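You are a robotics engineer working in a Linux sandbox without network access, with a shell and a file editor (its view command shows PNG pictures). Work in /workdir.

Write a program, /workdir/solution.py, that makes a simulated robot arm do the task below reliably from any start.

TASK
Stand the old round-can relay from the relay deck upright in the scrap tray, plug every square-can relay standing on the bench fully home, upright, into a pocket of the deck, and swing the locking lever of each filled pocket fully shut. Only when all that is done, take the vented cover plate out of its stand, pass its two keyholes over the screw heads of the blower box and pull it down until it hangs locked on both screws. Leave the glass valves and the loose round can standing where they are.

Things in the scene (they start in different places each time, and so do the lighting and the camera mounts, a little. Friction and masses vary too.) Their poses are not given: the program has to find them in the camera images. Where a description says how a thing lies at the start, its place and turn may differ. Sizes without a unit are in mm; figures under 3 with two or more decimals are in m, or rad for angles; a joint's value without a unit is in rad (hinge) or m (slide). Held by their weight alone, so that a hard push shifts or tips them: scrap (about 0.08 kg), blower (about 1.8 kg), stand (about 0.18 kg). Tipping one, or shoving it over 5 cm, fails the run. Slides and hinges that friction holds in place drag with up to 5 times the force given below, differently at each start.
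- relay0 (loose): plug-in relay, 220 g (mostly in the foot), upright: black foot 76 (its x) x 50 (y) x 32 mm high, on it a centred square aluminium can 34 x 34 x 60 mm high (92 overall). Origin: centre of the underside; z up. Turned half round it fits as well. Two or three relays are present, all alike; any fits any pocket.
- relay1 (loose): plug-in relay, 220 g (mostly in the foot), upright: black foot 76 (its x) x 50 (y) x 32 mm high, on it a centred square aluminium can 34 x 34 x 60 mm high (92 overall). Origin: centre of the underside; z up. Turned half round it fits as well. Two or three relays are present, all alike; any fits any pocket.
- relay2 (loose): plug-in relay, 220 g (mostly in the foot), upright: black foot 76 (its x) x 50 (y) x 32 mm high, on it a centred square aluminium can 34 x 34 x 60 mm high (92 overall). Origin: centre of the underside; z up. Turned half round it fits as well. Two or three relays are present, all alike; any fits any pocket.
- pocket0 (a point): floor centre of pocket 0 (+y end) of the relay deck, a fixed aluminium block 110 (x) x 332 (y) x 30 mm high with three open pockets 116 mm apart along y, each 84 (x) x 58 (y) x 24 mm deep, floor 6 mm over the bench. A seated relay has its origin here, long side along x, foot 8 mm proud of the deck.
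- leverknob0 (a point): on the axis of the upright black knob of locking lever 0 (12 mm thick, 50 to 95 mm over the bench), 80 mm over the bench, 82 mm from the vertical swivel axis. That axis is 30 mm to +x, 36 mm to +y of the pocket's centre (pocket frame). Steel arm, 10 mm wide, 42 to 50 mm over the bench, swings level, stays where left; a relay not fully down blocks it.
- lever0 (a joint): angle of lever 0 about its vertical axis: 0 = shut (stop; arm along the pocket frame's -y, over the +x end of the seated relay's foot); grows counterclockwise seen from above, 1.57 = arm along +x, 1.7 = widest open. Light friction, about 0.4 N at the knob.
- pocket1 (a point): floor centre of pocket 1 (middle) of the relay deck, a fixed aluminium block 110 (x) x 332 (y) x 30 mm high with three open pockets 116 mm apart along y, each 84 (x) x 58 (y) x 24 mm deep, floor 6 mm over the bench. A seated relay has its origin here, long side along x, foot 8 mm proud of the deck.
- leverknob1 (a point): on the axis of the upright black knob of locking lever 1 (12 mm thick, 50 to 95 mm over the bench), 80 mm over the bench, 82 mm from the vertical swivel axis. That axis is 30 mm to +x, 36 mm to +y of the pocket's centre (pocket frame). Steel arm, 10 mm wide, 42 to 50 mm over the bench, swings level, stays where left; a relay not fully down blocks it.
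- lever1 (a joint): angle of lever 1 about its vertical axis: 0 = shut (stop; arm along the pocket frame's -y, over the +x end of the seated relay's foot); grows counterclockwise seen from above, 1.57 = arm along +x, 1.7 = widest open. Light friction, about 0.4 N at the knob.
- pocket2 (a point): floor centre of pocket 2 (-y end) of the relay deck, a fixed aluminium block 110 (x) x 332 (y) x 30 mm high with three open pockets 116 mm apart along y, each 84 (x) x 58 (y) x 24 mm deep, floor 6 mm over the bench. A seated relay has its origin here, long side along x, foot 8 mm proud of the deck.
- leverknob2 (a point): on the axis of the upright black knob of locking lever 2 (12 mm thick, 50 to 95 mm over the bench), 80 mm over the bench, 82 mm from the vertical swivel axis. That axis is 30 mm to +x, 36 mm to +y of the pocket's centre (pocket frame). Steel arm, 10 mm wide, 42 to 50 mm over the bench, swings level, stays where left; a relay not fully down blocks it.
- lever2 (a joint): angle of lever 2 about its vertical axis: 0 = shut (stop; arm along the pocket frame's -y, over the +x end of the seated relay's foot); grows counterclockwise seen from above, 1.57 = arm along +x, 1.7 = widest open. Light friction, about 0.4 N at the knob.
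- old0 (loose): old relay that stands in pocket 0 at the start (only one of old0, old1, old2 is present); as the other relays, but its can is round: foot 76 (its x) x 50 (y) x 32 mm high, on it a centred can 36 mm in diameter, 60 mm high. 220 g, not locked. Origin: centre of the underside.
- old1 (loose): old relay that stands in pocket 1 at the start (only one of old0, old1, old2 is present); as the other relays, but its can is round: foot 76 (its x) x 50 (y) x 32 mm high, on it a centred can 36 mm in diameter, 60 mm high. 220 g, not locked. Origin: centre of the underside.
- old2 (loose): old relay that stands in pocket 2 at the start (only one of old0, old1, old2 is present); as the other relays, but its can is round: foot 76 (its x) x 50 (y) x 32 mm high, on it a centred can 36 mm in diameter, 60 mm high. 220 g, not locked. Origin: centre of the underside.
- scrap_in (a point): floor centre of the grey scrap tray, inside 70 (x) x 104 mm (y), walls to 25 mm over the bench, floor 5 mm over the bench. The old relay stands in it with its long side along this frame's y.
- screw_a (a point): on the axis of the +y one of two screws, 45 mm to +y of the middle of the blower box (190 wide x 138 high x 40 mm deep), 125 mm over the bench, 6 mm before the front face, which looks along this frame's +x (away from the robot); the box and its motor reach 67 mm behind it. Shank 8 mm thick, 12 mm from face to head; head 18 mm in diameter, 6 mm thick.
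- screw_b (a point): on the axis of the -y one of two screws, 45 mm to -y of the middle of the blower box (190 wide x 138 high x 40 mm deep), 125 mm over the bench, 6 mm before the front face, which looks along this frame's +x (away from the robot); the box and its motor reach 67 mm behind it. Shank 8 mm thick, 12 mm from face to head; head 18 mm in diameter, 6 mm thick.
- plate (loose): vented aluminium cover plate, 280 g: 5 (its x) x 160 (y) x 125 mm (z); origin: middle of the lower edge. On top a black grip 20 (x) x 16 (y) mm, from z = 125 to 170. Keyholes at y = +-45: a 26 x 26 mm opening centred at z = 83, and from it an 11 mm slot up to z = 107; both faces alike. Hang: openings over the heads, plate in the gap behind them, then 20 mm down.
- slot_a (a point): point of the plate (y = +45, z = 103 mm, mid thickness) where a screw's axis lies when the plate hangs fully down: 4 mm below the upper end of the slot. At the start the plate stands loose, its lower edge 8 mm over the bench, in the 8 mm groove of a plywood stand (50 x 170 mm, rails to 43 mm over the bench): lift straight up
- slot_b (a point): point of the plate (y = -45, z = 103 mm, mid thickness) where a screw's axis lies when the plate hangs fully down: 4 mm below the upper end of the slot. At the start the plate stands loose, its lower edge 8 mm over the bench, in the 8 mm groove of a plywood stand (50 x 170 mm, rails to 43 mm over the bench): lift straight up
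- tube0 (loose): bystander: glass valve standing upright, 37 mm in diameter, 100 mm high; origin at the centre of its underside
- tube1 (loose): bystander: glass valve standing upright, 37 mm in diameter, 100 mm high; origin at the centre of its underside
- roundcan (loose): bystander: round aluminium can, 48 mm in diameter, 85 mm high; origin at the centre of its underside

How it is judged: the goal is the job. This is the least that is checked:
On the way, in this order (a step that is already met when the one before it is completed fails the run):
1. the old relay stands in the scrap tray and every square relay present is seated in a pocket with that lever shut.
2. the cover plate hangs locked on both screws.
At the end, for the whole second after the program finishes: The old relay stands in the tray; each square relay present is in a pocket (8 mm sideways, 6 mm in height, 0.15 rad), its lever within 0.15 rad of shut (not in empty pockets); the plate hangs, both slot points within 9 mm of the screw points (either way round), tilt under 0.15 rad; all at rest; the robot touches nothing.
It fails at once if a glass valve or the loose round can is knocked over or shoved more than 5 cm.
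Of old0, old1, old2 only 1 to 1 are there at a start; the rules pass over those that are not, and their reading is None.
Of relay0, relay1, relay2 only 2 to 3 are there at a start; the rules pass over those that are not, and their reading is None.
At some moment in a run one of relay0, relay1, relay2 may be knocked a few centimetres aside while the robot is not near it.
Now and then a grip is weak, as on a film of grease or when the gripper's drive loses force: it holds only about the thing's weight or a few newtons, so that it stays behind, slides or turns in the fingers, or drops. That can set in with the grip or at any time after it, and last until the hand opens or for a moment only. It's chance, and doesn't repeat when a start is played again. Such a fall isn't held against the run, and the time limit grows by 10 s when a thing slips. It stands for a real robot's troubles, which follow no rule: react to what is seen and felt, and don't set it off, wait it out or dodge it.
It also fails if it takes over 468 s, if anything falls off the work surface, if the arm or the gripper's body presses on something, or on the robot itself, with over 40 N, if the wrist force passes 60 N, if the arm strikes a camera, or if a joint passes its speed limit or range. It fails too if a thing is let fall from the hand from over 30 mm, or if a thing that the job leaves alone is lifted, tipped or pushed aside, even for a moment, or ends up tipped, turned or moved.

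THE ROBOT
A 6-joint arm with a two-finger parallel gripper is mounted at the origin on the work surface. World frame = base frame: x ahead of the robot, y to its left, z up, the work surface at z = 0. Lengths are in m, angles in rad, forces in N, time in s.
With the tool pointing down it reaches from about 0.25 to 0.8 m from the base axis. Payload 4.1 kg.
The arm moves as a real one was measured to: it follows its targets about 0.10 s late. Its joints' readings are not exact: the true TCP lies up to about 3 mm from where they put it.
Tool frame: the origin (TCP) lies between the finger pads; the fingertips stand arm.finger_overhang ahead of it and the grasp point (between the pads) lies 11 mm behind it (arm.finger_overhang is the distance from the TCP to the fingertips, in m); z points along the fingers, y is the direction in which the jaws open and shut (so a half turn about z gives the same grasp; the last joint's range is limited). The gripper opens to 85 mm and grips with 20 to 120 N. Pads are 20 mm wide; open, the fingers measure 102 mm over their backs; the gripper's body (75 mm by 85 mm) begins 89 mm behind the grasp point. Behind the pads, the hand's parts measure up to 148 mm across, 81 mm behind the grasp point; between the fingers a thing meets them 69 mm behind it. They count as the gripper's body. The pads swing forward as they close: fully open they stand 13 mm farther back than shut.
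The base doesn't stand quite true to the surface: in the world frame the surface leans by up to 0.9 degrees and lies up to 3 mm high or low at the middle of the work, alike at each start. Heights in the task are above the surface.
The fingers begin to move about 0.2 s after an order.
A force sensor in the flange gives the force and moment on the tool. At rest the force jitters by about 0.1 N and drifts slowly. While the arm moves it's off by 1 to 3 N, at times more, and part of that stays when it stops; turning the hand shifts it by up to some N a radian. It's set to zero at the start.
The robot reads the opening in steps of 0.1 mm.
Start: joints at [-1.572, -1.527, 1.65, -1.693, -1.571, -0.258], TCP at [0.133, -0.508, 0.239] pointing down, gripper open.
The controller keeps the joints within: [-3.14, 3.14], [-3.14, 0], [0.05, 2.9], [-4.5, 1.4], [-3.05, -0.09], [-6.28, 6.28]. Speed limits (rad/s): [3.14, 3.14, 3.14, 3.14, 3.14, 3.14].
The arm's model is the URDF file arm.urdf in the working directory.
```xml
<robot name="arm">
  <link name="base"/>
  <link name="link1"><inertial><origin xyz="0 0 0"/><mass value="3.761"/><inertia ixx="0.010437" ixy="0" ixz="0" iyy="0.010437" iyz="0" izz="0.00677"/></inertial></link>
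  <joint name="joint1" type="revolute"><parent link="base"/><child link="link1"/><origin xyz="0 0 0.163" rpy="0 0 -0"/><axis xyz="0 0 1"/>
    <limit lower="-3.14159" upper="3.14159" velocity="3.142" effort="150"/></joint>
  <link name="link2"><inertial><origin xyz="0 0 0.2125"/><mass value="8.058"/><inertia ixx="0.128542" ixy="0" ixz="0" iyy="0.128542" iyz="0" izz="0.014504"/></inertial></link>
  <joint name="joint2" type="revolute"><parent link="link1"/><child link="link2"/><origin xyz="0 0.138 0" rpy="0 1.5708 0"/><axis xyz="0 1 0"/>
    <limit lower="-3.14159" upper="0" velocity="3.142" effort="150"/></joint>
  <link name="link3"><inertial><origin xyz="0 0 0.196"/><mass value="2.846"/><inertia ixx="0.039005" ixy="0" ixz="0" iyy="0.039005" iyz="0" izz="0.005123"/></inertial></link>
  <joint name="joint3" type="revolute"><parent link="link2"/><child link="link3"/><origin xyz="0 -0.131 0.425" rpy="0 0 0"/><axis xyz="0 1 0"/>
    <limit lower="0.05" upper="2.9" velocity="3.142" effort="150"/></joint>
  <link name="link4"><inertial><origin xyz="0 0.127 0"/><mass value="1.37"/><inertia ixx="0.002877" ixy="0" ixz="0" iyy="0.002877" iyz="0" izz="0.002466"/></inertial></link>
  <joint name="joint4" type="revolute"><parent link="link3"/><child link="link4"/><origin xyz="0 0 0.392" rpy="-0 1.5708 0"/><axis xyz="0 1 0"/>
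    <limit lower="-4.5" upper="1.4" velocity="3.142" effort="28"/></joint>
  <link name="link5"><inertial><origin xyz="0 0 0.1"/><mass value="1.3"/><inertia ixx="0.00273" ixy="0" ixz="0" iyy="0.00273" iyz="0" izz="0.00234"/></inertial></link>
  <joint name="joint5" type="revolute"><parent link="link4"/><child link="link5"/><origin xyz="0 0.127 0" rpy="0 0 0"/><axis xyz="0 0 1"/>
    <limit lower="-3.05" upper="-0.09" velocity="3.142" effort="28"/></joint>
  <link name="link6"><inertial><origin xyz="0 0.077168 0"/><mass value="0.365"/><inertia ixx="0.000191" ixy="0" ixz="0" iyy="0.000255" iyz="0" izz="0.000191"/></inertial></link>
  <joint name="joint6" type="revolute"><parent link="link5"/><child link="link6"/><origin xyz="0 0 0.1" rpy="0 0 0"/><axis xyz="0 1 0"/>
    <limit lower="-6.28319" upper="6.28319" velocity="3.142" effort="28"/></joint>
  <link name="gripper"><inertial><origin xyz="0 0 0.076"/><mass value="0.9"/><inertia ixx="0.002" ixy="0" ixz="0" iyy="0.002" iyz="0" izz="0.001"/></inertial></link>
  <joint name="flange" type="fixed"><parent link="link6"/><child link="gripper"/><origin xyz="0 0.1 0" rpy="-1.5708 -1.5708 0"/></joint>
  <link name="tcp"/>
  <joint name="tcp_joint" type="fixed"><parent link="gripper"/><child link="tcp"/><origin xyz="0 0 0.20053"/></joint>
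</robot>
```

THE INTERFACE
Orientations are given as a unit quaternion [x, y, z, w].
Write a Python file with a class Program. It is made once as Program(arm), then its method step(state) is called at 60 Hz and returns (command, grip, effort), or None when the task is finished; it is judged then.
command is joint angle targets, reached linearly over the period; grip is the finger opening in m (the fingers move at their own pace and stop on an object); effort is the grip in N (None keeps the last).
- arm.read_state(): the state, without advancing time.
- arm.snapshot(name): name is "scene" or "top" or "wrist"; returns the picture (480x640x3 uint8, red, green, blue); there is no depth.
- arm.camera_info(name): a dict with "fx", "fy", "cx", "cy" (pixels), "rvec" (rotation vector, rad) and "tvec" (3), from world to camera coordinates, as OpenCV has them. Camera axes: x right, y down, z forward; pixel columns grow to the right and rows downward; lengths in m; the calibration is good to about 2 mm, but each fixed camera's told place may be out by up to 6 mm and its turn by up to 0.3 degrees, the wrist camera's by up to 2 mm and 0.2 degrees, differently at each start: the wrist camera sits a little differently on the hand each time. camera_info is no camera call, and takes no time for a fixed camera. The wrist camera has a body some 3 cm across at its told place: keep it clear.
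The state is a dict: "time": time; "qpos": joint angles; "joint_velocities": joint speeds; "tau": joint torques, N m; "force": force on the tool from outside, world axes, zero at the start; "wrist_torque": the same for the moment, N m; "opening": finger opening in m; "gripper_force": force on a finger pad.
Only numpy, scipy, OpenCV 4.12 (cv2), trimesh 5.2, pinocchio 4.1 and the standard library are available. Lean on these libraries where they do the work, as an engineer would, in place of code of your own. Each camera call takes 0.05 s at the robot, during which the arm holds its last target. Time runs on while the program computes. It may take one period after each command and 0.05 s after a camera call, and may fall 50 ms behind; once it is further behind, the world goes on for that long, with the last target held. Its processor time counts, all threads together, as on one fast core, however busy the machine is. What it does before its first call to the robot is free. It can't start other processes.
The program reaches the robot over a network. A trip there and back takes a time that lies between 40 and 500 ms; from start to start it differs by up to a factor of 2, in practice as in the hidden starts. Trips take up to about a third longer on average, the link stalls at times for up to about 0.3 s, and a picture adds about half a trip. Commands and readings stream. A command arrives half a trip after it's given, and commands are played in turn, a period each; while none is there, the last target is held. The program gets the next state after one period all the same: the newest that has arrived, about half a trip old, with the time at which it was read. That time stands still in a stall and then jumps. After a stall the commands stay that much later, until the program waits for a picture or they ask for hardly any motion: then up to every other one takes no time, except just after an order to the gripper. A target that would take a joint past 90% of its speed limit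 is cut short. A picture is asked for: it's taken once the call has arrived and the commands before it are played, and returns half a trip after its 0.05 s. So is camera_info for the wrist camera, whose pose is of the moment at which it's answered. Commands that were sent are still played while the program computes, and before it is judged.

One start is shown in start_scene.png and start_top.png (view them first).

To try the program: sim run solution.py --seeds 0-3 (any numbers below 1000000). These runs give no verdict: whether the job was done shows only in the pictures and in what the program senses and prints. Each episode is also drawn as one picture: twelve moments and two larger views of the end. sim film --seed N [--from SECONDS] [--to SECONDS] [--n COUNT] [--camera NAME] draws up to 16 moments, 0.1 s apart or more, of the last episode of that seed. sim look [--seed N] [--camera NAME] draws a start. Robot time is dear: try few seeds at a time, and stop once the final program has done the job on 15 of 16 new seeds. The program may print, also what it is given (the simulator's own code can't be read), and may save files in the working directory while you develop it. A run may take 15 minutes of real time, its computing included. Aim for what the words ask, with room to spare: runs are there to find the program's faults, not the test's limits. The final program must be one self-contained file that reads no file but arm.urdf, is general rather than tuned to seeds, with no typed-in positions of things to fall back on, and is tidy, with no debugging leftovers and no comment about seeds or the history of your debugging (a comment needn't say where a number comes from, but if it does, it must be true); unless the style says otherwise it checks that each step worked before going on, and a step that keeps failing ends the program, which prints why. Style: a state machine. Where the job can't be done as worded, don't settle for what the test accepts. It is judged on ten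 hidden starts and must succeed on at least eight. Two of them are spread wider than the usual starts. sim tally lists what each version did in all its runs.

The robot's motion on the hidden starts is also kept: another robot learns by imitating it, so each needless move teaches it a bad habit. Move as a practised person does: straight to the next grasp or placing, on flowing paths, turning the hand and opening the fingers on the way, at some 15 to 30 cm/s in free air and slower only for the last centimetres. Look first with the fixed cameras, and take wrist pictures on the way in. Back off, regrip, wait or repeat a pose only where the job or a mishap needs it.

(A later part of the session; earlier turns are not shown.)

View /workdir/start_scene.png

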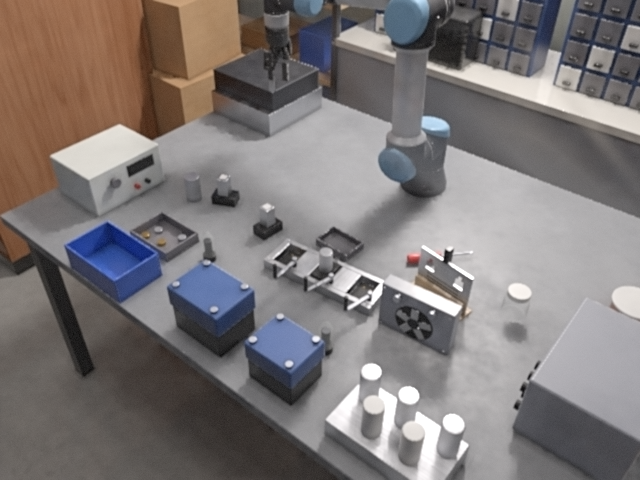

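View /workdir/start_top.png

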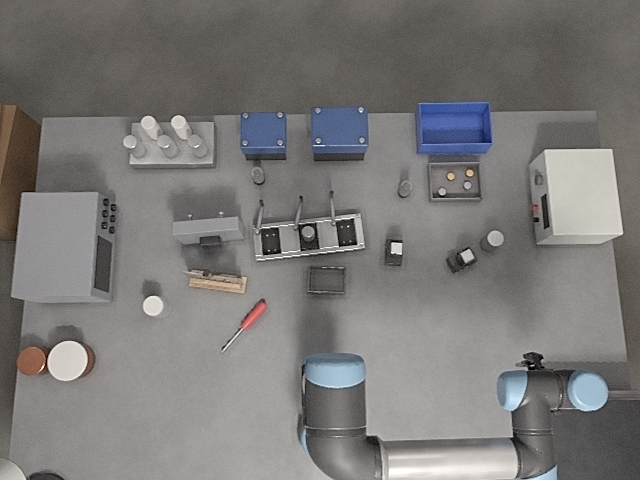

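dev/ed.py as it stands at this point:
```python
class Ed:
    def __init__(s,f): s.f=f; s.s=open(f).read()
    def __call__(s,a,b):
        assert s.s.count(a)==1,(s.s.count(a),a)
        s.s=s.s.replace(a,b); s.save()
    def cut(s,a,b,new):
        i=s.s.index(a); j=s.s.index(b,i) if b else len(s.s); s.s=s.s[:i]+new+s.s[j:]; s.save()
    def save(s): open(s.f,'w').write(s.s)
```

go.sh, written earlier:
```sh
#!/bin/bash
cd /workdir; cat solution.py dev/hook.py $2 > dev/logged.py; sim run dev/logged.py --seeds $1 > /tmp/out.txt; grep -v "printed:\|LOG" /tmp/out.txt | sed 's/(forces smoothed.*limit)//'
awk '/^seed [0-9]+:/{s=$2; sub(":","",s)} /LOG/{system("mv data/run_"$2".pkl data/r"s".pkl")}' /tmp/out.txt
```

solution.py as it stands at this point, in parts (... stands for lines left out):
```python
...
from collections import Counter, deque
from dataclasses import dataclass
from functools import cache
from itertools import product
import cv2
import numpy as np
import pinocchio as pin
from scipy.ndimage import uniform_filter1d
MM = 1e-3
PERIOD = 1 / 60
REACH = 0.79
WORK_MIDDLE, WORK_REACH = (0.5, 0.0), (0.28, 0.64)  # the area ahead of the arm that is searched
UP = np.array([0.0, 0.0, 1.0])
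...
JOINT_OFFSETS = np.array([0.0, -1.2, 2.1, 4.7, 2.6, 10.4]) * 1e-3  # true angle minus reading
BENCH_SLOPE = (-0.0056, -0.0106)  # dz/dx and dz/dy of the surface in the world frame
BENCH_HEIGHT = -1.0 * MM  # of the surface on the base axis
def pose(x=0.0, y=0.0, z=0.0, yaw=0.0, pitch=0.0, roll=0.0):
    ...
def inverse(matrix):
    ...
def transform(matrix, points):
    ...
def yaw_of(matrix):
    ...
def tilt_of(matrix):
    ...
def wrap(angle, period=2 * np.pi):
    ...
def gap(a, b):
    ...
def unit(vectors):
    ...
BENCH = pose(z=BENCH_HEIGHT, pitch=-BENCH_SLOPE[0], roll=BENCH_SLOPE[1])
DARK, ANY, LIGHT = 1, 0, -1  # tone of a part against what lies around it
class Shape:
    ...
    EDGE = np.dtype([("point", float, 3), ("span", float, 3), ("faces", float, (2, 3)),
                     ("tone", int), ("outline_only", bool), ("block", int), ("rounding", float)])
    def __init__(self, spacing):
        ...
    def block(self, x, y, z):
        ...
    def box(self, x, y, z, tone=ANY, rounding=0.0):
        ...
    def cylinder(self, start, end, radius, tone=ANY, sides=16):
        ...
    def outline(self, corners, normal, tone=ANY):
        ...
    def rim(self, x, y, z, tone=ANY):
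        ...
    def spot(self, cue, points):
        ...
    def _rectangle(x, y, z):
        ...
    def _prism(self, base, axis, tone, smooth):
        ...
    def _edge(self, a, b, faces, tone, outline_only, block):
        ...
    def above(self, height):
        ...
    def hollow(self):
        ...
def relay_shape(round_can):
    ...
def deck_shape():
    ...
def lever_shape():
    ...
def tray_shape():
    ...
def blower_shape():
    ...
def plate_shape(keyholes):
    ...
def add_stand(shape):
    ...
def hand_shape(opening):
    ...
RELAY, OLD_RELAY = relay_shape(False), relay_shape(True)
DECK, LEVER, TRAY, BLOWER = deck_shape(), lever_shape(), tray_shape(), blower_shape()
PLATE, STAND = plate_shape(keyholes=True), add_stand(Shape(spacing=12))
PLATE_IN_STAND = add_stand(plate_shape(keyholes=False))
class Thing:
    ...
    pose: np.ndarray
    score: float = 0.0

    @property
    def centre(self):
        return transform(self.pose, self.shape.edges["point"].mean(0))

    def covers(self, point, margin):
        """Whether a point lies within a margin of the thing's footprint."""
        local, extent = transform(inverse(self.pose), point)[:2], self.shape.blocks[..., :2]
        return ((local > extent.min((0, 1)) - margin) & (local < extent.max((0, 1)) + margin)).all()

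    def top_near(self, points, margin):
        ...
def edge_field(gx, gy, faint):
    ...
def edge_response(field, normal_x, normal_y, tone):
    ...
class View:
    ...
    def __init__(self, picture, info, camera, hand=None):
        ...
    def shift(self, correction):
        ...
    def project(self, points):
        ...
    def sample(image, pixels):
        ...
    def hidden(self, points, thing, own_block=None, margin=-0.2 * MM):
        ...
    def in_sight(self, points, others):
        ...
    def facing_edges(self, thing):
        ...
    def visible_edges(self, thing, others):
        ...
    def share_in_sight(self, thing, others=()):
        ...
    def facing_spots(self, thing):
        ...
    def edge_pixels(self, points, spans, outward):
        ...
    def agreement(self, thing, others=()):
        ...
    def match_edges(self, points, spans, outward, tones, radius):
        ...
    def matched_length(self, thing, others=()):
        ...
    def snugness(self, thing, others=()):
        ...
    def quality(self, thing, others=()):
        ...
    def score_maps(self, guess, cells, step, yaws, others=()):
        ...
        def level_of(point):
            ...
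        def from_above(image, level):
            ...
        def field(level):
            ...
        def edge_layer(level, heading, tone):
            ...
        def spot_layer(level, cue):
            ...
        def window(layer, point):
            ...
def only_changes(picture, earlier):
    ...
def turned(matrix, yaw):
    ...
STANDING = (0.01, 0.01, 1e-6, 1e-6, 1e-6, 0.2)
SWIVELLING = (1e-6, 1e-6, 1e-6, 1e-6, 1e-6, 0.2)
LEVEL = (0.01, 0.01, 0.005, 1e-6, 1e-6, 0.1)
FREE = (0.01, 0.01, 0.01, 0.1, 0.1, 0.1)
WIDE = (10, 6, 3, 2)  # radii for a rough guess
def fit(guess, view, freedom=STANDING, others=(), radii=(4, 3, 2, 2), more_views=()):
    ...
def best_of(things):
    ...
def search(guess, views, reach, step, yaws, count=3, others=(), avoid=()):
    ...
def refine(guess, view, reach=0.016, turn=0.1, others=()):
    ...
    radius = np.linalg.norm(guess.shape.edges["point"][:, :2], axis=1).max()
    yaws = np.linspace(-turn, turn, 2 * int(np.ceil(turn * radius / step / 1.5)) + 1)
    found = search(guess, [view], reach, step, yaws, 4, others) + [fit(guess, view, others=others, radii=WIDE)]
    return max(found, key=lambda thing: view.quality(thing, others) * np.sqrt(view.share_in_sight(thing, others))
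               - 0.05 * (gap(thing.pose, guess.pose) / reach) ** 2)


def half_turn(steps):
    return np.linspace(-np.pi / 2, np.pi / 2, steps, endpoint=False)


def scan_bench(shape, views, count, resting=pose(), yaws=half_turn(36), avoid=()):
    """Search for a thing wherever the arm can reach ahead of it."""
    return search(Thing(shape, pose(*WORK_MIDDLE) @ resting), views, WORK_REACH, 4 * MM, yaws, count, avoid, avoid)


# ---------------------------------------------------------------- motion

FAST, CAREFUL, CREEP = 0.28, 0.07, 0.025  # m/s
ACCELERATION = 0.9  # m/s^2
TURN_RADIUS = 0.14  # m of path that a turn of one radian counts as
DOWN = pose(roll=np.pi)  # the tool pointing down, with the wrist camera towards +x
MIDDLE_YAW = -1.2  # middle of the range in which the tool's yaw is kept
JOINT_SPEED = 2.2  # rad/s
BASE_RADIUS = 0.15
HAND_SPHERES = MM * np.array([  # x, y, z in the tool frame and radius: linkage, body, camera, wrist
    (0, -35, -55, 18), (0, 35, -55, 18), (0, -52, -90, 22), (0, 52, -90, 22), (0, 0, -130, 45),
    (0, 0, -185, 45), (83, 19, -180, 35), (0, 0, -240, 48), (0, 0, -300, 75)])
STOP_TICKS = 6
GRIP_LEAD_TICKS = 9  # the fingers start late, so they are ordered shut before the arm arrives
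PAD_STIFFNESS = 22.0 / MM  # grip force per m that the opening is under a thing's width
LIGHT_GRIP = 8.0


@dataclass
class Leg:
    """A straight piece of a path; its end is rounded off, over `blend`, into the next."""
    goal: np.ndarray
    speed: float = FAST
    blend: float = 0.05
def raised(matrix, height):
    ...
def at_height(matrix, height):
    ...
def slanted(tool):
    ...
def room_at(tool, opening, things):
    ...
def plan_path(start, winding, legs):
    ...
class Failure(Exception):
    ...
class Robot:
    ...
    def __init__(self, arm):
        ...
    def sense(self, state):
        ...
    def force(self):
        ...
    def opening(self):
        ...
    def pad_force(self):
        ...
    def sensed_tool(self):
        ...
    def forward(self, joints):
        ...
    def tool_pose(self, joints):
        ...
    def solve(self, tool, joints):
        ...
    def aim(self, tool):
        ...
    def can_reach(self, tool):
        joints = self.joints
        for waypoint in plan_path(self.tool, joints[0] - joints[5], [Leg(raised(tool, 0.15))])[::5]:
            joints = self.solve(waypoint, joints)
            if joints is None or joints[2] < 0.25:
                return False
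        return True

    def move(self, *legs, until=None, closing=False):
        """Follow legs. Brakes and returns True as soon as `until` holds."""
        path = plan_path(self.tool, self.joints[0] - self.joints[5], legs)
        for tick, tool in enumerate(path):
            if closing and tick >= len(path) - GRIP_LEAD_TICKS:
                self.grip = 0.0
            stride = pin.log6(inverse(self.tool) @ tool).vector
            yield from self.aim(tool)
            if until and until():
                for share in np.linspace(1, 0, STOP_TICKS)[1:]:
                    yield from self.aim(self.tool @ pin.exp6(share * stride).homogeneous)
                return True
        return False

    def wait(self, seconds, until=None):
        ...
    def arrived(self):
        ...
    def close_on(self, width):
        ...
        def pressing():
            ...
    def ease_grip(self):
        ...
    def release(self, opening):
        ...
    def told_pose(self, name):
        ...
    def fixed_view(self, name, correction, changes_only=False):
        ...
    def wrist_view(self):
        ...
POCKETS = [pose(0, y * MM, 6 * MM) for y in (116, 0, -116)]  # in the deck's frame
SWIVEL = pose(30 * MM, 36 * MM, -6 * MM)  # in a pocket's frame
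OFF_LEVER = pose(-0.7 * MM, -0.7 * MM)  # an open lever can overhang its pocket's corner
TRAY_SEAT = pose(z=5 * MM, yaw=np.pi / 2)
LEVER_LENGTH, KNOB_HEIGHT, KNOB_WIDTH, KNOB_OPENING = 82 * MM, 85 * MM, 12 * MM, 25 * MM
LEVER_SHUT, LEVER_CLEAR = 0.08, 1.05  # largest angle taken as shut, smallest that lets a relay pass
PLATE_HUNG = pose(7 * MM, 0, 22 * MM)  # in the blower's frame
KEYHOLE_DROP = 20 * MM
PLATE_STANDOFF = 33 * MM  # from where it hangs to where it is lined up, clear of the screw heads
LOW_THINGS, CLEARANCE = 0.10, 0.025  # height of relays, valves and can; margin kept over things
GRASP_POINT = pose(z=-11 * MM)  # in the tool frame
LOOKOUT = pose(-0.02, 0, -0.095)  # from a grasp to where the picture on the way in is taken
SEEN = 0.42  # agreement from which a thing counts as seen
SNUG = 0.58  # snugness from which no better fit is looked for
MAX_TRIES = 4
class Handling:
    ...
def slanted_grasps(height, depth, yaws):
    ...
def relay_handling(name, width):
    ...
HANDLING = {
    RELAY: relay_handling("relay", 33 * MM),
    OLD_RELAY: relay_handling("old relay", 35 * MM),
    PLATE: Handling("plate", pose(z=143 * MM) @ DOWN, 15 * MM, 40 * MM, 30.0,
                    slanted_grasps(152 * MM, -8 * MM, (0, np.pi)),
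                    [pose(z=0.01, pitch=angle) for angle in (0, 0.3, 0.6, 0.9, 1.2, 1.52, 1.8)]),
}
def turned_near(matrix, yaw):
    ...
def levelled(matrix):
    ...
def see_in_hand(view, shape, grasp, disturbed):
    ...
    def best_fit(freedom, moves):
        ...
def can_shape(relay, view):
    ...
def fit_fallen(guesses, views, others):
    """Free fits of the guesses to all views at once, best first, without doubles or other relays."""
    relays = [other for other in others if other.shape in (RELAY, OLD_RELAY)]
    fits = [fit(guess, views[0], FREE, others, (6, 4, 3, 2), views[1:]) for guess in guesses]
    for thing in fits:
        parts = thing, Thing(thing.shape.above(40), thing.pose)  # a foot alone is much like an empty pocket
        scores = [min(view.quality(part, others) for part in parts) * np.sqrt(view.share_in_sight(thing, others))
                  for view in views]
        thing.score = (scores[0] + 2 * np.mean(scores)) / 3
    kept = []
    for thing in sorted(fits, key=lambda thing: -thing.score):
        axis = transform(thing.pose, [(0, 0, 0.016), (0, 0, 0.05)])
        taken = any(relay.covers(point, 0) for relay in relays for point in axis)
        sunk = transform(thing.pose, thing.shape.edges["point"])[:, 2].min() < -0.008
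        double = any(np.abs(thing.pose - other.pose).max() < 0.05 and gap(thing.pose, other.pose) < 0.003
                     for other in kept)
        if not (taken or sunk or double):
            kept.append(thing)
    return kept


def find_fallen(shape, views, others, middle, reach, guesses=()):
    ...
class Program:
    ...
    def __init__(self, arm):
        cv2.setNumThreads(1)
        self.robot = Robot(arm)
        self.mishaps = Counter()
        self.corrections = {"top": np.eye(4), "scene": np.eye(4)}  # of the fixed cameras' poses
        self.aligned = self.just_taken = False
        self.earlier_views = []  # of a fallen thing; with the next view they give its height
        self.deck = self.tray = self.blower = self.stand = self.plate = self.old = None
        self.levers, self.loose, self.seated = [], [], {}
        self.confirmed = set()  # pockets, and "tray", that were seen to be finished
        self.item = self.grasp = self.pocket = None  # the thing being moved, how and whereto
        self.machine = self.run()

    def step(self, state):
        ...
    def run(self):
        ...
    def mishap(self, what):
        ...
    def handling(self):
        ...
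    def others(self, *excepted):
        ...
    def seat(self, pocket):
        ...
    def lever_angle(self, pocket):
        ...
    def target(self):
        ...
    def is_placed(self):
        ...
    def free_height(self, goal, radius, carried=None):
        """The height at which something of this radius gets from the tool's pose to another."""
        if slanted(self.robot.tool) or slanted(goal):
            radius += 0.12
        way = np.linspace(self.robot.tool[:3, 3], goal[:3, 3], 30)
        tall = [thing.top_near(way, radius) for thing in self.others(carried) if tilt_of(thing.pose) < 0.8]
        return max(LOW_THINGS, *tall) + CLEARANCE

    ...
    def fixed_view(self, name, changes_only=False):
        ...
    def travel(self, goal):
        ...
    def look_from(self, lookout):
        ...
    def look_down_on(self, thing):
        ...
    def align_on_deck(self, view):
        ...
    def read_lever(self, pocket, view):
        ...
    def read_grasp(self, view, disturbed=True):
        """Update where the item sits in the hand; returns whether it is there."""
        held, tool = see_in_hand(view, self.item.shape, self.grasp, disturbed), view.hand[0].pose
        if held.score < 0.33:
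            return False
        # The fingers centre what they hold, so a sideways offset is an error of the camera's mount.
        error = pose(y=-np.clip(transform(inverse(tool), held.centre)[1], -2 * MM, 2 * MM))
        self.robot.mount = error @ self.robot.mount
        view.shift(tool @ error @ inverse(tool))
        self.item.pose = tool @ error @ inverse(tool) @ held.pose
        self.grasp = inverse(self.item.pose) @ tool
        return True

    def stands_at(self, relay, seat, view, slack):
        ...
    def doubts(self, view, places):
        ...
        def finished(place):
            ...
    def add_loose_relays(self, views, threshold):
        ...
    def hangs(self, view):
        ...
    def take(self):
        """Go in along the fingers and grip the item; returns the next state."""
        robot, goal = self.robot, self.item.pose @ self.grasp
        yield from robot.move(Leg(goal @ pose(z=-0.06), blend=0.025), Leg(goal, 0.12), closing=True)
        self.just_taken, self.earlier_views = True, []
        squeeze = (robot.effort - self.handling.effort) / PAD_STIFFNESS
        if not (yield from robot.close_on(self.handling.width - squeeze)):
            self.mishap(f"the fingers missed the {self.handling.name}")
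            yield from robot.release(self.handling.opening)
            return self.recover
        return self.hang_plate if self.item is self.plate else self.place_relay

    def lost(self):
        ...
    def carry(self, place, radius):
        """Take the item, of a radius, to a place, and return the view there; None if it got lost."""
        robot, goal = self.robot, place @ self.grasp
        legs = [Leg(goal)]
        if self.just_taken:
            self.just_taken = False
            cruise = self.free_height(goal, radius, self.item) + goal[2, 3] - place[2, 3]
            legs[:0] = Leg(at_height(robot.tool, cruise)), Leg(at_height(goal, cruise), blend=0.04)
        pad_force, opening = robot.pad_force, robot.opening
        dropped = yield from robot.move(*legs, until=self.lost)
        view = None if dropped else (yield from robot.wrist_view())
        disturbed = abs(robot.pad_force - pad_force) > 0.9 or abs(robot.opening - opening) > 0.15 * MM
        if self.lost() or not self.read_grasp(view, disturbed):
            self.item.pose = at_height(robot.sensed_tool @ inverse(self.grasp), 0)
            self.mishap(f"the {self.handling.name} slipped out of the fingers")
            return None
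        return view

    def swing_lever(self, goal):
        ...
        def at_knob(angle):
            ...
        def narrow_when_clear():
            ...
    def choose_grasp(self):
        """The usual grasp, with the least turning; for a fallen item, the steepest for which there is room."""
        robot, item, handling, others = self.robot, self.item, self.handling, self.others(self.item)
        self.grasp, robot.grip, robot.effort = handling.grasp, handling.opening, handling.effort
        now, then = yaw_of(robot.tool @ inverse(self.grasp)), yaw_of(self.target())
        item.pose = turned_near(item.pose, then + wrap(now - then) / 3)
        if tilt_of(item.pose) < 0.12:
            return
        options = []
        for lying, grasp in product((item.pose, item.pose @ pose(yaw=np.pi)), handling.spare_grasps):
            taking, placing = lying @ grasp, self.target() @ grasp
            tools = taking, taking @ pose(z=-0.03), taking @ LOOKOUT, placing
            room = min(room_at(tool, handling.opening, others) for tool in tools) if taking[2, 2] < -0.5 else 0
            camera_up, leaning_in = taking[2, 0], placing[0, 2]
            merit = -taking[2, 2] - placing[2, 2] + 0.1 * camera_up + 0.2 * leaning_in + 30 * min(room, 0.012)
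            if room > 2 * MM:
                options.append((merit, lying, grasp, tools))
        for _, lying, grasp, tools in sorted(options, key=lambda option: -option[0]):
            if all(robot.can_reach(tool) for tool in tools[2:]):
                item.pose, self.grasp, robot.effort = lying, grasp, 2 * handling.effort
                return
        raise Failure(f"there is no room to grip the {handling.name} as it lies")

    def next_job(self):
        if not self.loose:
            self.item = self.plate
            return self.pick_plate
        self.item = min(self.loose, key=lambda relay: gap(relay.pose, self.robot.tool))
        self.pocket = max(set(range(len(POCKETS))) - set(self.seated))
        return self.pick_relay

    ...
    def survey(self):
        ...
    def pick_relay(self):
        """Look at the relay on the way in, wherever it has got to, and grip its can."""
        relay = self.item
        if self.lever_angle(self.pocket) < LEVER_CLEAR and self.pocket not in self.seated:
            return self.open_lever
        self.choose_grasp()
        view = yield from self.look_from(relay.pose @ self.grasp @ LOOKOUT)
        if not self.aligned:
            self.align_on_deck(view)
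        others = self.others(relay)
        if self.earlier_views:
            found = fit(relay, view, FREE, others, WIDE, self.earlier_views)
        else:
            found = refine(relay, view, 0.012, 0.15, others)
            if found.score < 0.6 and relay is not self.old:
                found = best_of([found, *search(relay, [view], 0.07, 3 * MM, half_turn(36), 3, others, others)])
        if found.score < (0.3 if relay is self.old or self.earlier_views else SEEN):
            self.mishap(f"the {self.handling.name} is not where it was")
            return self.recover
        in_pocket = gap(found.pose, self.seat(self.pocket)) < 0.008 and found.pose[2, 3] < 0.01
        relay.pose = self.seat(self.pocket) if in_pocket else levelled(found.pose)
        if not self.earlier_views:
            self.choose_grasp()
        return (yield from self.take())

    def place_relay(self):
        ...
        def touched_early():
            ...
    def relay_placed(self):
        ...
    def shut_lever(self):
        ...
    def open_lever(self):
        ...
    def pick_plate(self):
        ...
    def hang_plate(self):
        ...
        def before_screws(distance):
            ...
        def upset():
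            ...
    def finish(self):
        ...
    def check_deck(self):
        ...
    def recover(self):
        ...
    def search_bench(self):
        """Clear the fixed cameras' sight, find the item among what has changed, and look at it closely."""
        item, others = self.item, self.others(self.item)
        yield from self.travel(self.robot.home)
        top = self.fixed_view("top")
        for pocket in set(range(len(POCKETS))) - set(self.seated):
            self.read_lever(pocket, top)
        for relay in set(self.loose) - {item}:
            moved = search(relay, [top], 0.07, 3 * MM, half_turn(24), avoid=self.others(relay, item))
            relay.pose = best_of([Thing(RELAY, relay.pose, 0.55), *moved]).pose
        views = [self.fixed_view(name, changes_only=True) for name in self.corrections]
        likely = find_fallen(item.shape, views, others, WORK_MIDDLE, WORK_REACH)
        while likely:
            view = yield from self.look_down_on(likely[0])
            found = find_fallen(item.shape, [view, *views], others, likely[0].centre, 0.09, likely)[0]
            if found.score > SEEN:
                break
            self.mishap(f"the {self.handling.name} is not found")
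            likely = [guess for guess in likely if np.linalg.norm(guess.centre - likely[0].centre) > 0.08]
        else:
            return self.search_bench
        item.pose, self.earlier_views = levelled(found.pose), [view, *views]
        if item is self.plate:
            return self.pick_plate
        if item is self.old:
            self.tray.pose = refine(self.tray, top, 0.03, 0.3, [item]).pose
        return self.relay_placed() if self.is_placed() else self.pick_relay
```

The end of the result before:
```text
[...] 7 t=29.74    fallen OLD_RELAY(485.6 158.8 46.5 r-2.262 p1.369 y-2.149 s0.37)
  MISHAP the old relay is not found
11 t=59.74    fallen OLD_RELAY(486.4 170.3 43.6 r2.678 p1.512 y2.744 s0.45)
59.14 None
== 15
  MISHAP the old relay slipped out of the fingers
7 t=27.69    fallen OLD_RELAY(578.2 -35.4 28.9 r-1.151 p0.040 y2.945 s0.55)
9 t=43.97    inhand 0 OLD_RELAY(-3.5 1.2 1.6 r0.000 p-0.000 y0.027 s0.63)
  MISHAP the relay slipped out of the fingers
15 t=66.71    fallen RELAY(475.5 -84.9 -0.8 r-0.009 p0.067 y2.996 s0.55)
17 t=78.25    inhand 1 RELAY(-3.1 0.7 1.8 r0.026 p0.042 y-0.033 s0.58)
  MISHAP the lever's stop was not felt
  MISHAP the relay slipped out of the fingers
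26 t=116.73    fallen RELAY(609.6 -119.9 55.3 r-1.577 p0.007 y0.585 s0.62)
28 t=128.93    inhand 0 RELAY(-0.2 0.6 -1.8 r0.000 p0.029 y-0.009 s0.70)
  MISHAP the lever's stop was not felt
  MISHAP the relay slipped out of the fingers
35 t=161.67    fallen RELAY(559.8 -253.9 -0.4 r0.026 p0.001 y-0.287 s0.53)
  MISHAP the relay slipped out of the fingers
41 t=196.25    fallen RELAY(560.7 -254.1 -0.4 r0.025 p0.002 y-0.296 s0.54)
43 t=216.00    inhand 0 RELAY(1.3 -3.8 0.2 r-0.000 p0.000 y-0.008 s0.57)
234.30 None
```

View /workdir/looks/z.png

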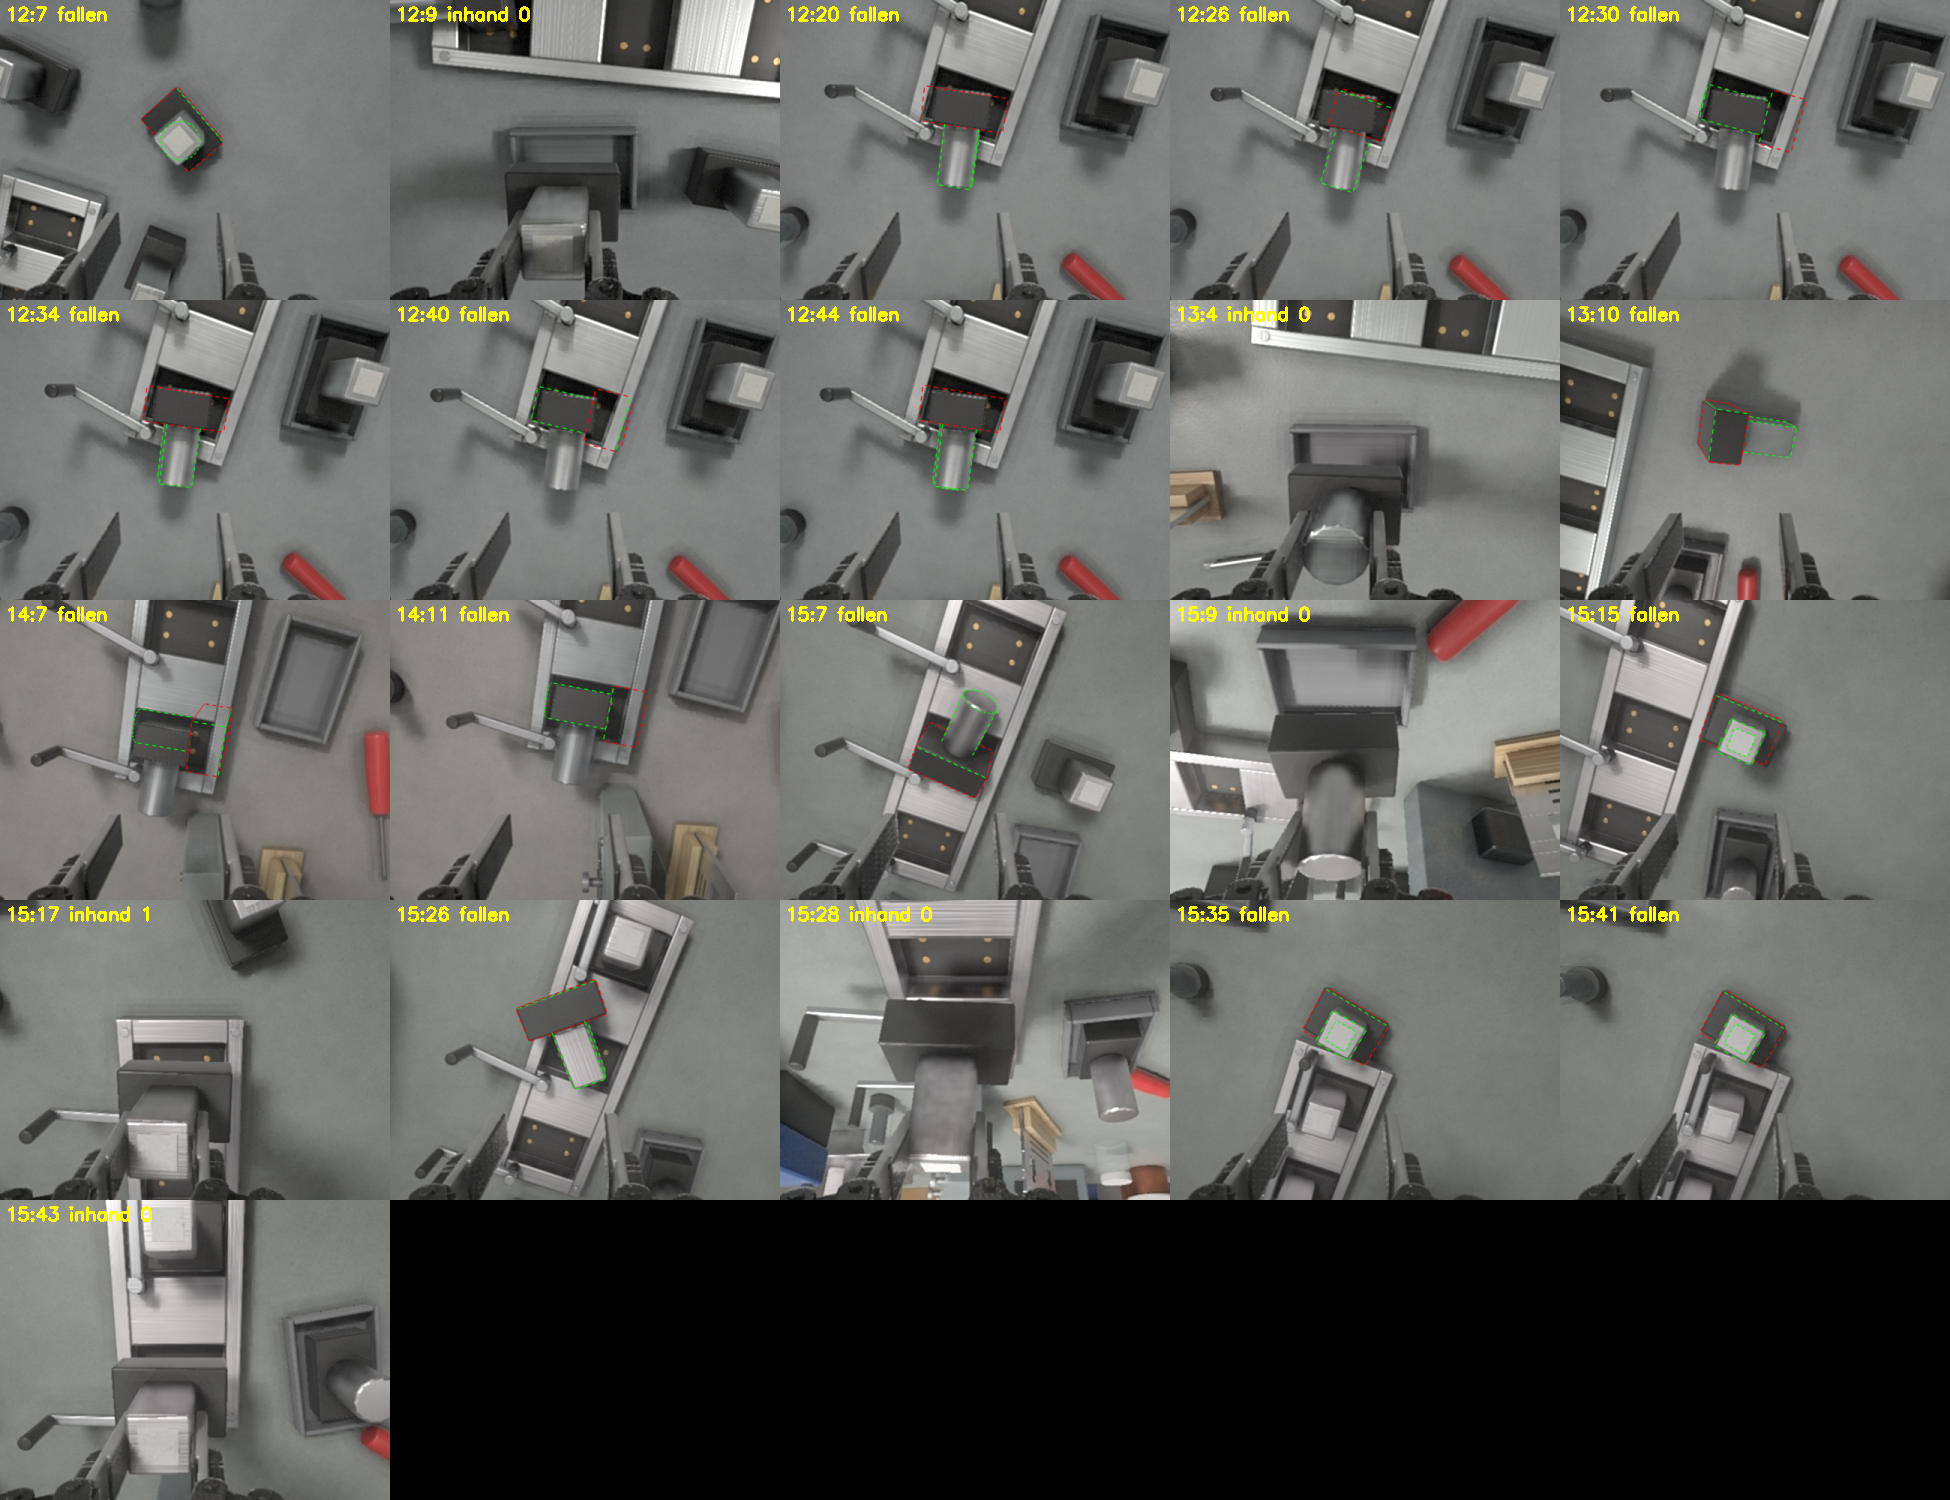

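```bash
cd /workdir; for s in 12 13 14 15; do cp data/r$s.pkl data/rD$s.pkl; done; python3 - <<'E'
import sys; sys.path.insert(0,'dev')
from ed import Ed
R=Ed('solution.py')
R("        return max(LOW_THINGS, *tall) + CLEARANCE","""        charted = all(self.deck.covers(point, 0.035) or self.tray.covers(point, 0.035) for point in way)
        return max(0 if charted else LOW_THINGS, *tall) + CLEARANCE""")
R("cruise = self.free_height(goal, radius, self.item) + goal[2, 3] - place[2, 3]","cruise = goal[2, 3] + max(self.free_height(goal, radius, self.item) - place[2, 3], 0)")
R("legs[:0] = Leg(at_height(robot.tool, cruise)), Leg(at_height(goal, cruise), blend=0.04)","legs[:0] = Leg(at_height(robot.tool, max(cruise, robot.tool[2, 3] + 0.07))), Leg(at_height(goal, cruise))")
R("    blend: float = 0.05","    blend: float = 0.045")
R.cut("        # The fingers centre what","        return True\n\n    def stands_at",'''        if not disturbed and self.grasp is self.handling.grasp:
            # The fingers centre what they hold, so a sideways offset is an error of the camera's mount.
            error = pose(y=-np.clip(transform(inverse(tool), held.centre)[1], -2 * MM, 2 * MM))
            self.robot.mount = error @ self.robot.mount
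            view.shift(tool @ error @ inverse(tool))
            held.pose = tool @ error @ inverse(tool) @ held.pose
        self.item.pose, self.grasp = held.pose, inverse(held.pose) @ tool
''')
R("search(relay, [top], 0.07,","search(relay, [top], 0.1,");R("search(relay, [view], 0.07,","search(relay, [view], 0.09,")
R("            if found.score > SEEN:\n                break","""            upright_relay = item is not self.plate and tilt_of(found.pose) < 0.2
            if found.score > SEEN and not (upright_relay and can_shape(found, view) is not item.shape):
                break""")
R("""the steepest for which there is room.\"\"\"""","""the steepest for which there is room.

        Where no grasp leads to the item's target, one is taken by which it can be laid on clear bench.
        \"\"\"""")
R.cut("        if tilt_of(item.pose) < 0.12:\n            return\n","    def next_job",'''        self.stopover = None
        if tilt_of(item.pose) < 0.12:
            return
        robot.effort *= 2
        if not self.choose_spare_grasp(lambda lying: self.target()):
            if self.clear_spot is None or not self.choose_spare_grasp(self.laid_out):
                raise Failure(f"there is no room to grip the {handling.name} as it lies")
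            self.stopover = self.laid_out(item.pose)

    def choose_spare_grasp(self, place_of):
        """Returns whether a grasp was found that has room both where the item lies and at its place."""
        item, others, options = self.item, self.others(self.item), []
        for lying, grasp in product((item.pose, item.pose @ pose(yaw=np.pi)), self.handling.spare_grasps):
            taking, placing = lying @ grasp, place_of(lying) @ grasp
            if max(taking[2, 2], placing[2, 2]) > -0.45:
                continue
            tools = taking, taking @ pose(z=-0.03), taking @ LOOKOUT, placing
            room = min(room_at(tool, self.handling.opening, others) for tool in tools)
            steepness, camera_up, leaning_in = -taking[2, 2] - placing[2, 2], taking[2, 0], placing[0, 2]
            if room > 2 * MM:
                merit = steepness + 0.1 * camera_up + 0.2 * leaning_in + 30 * min(room, 0.012)
                options.append((merit, lying, grasp, tools))
        for _, lying, grasp, tools in sorted(options, key=lambda option: -option[0]):
            if all(self.robot.can_reach(tool) for tool in tools[2:]):
                item.pose, self.grasp = lying, grasp
                return True
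        return False

    def laid_out(self, lying):
        """The lying item just over the clear spot, its top pointing sideways as seen from the base."""
        sideways = np.arctan2(self.clear_spot[1], self.clear_spot[0]) + np.pi / 2
        thing = Thing(self.item.shape, turned(lying, sideways - np.arctan2(lying[1, 2], lying[0, 2])))
        return pose(*self.clear_spot - thing.centre[:2], 6 * MM - thing.bottom) @ thing.pose

''')
R("        robot, item, handling, others = self.robot, self.item, self.handling, self.others(self.item)","        robot, item, handling = self.robot, self.item, self.handling")
R("    def covers(",'''    @property
    def bottom(self):
        return transform(self.pose, self.shape.edges["point"])[:, 2].min()

    def covers(''')
R("""        sunk = transform(thing.pose, thing.shape.edges["point"])[:, 2].min() < -0.008\n""","");R("taken or sunk or double","taken or double or thing.bottom < -0.008")
R("        return self.hang_plate if self.item","        if self.stopover is not None:\n            return self.lay_out\n        return self.hang_plate if self.item")
R("        self.machine = self.run()","        self.clear_spot = self.stopover = None  # where a fallen thing can be laid, and how\n        self.machine = self.run()")
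R("""        top = self.fixed_view("top")
""","""        top = self.fixed_view("top")
        self.clear_spot = clearest_spot(top)
""")
R("def half_turn(",'''def clearest_spot(view):
    """The point of the bench, at easy reach, that is farthest from any edge in the picture."""
    slope = np.hypot(*(cv2.GaussianBlur(gradient, (0, 0), 1) for gradient in view.gradient))
    room = cv2.distanceTransform((slope < 0.02).astype(np.uint8), cv2.DIST_L2, 3)
    points = np.array([(reach * np.cos(angle), reach * np.sin(angle), 0)
                       for reach in np.arange(0.38, 0.6, 0.02) for angle in np.arange(-1.1, 1.1, 0.04)])
    return points[view.sample(room, view.project(points)).argmax(), :2]


def half_turn(''')
R.s+='''
    def lay_out(self):
        """Lay the fallen item on clear bench, where there is room to grip it so that it can be stood up."""
        robot, goal = self.robot, self.stopover @ self.grasp
        self.mishap(f"the {self.handling.name} lies too cramped to be stood up")
        cruise = goal[2, 3] + self.free_height(goal, 0.16, self.item)
        dropped = yield from robot.move(Leg(at_height(robot.tool, cruise)), Leg(at_height(goal, cruise)),
                                        Leg(raised(goal, 0.02)), Leg(goal, CAREFUL), until=self.lost)
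        yield from robot.release(self.handling.opening)
        if not dropped:
            self.item.pose = self.stopover
        return self.search_bench
'''
R.save()
E
dev/go.sh 16-23
```

```text
seed 16: ran (56.25 s, 3.17 s of it while the program computed)
  peaks : {'wrist_N': 10.89, 'joint_speed': 0.56}
    Done.
seed 17: ran (61.68 s, 3.47 s of it while the program computed)
  peaks : {'wrist_N': 16.26, 'joint_speed': 0.61}
    Done.
seed 18: ran (182.39 s, 99.42 s of it while the program computed)
  peaks : {'wrist_N': 17.33, 'joint_speed': 0.65}
    52.7 s: the plate does not hang.
    93.0 s: the plate is not where it was.
    115.8 s: the plate is not found.
    132.8 s: the plate is not found.
    149.5 s: the plate is not found.
    165.9 s: the plate is not found.
    Stopped in search_bench: the plate is not found, 4 times.
seed 19: ran (49.24 s, 3.25 s of it while the program computed)
  peaks : {'wrist_N': 9.69, 'joint_speed': 0.51}
    Done.
seed 20: ran (55.2 s, 3.16 s of it while the program computed)
  peaks : {'wrist_N': 15.75, 'joint_speed': 0.58}
    Done.
seed 21: ran (51.77 s, 3.19 s of it while the program computed)
  peaks : {'wrist_N': 10.45, 'joint_speed': 0.52}
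    Done.
seed 22: ran (52.73 s, 3.34 s of it while the program computed)
  peaks : {'wrist_N': 7.85, 'joint_speed': 0.5}
    8.4 s: the old relay slipped out of the fingers.
    Done.
seed 23: ran (53.26 s, 3.08 s of it while the program computed)
  peaks : {'wrist_N': 11.19, 'joint_speed': 0.6}
    Done.
seed 16 drawn, picture: /workdir/pics/film_58_16.png
seed 17 drawn, picture: /workdir/pics/film_58_17.png
seed 18 drawn, picture: /workdir/pics/film_58_18.png
seed 19 drawn, picture: /workdir/pics/film_58_19.png
seed 20 drawn, picture: /workdir/pics/film_58_20.png
seed 21 drawn, picture: /workdir/pics/film_58_21.png
seed 22 drawn, picture: /workdir/pics/film_58_22.png
seed 23 drawn, picture: /workdir/pics/film_58_23.png
8 run
```

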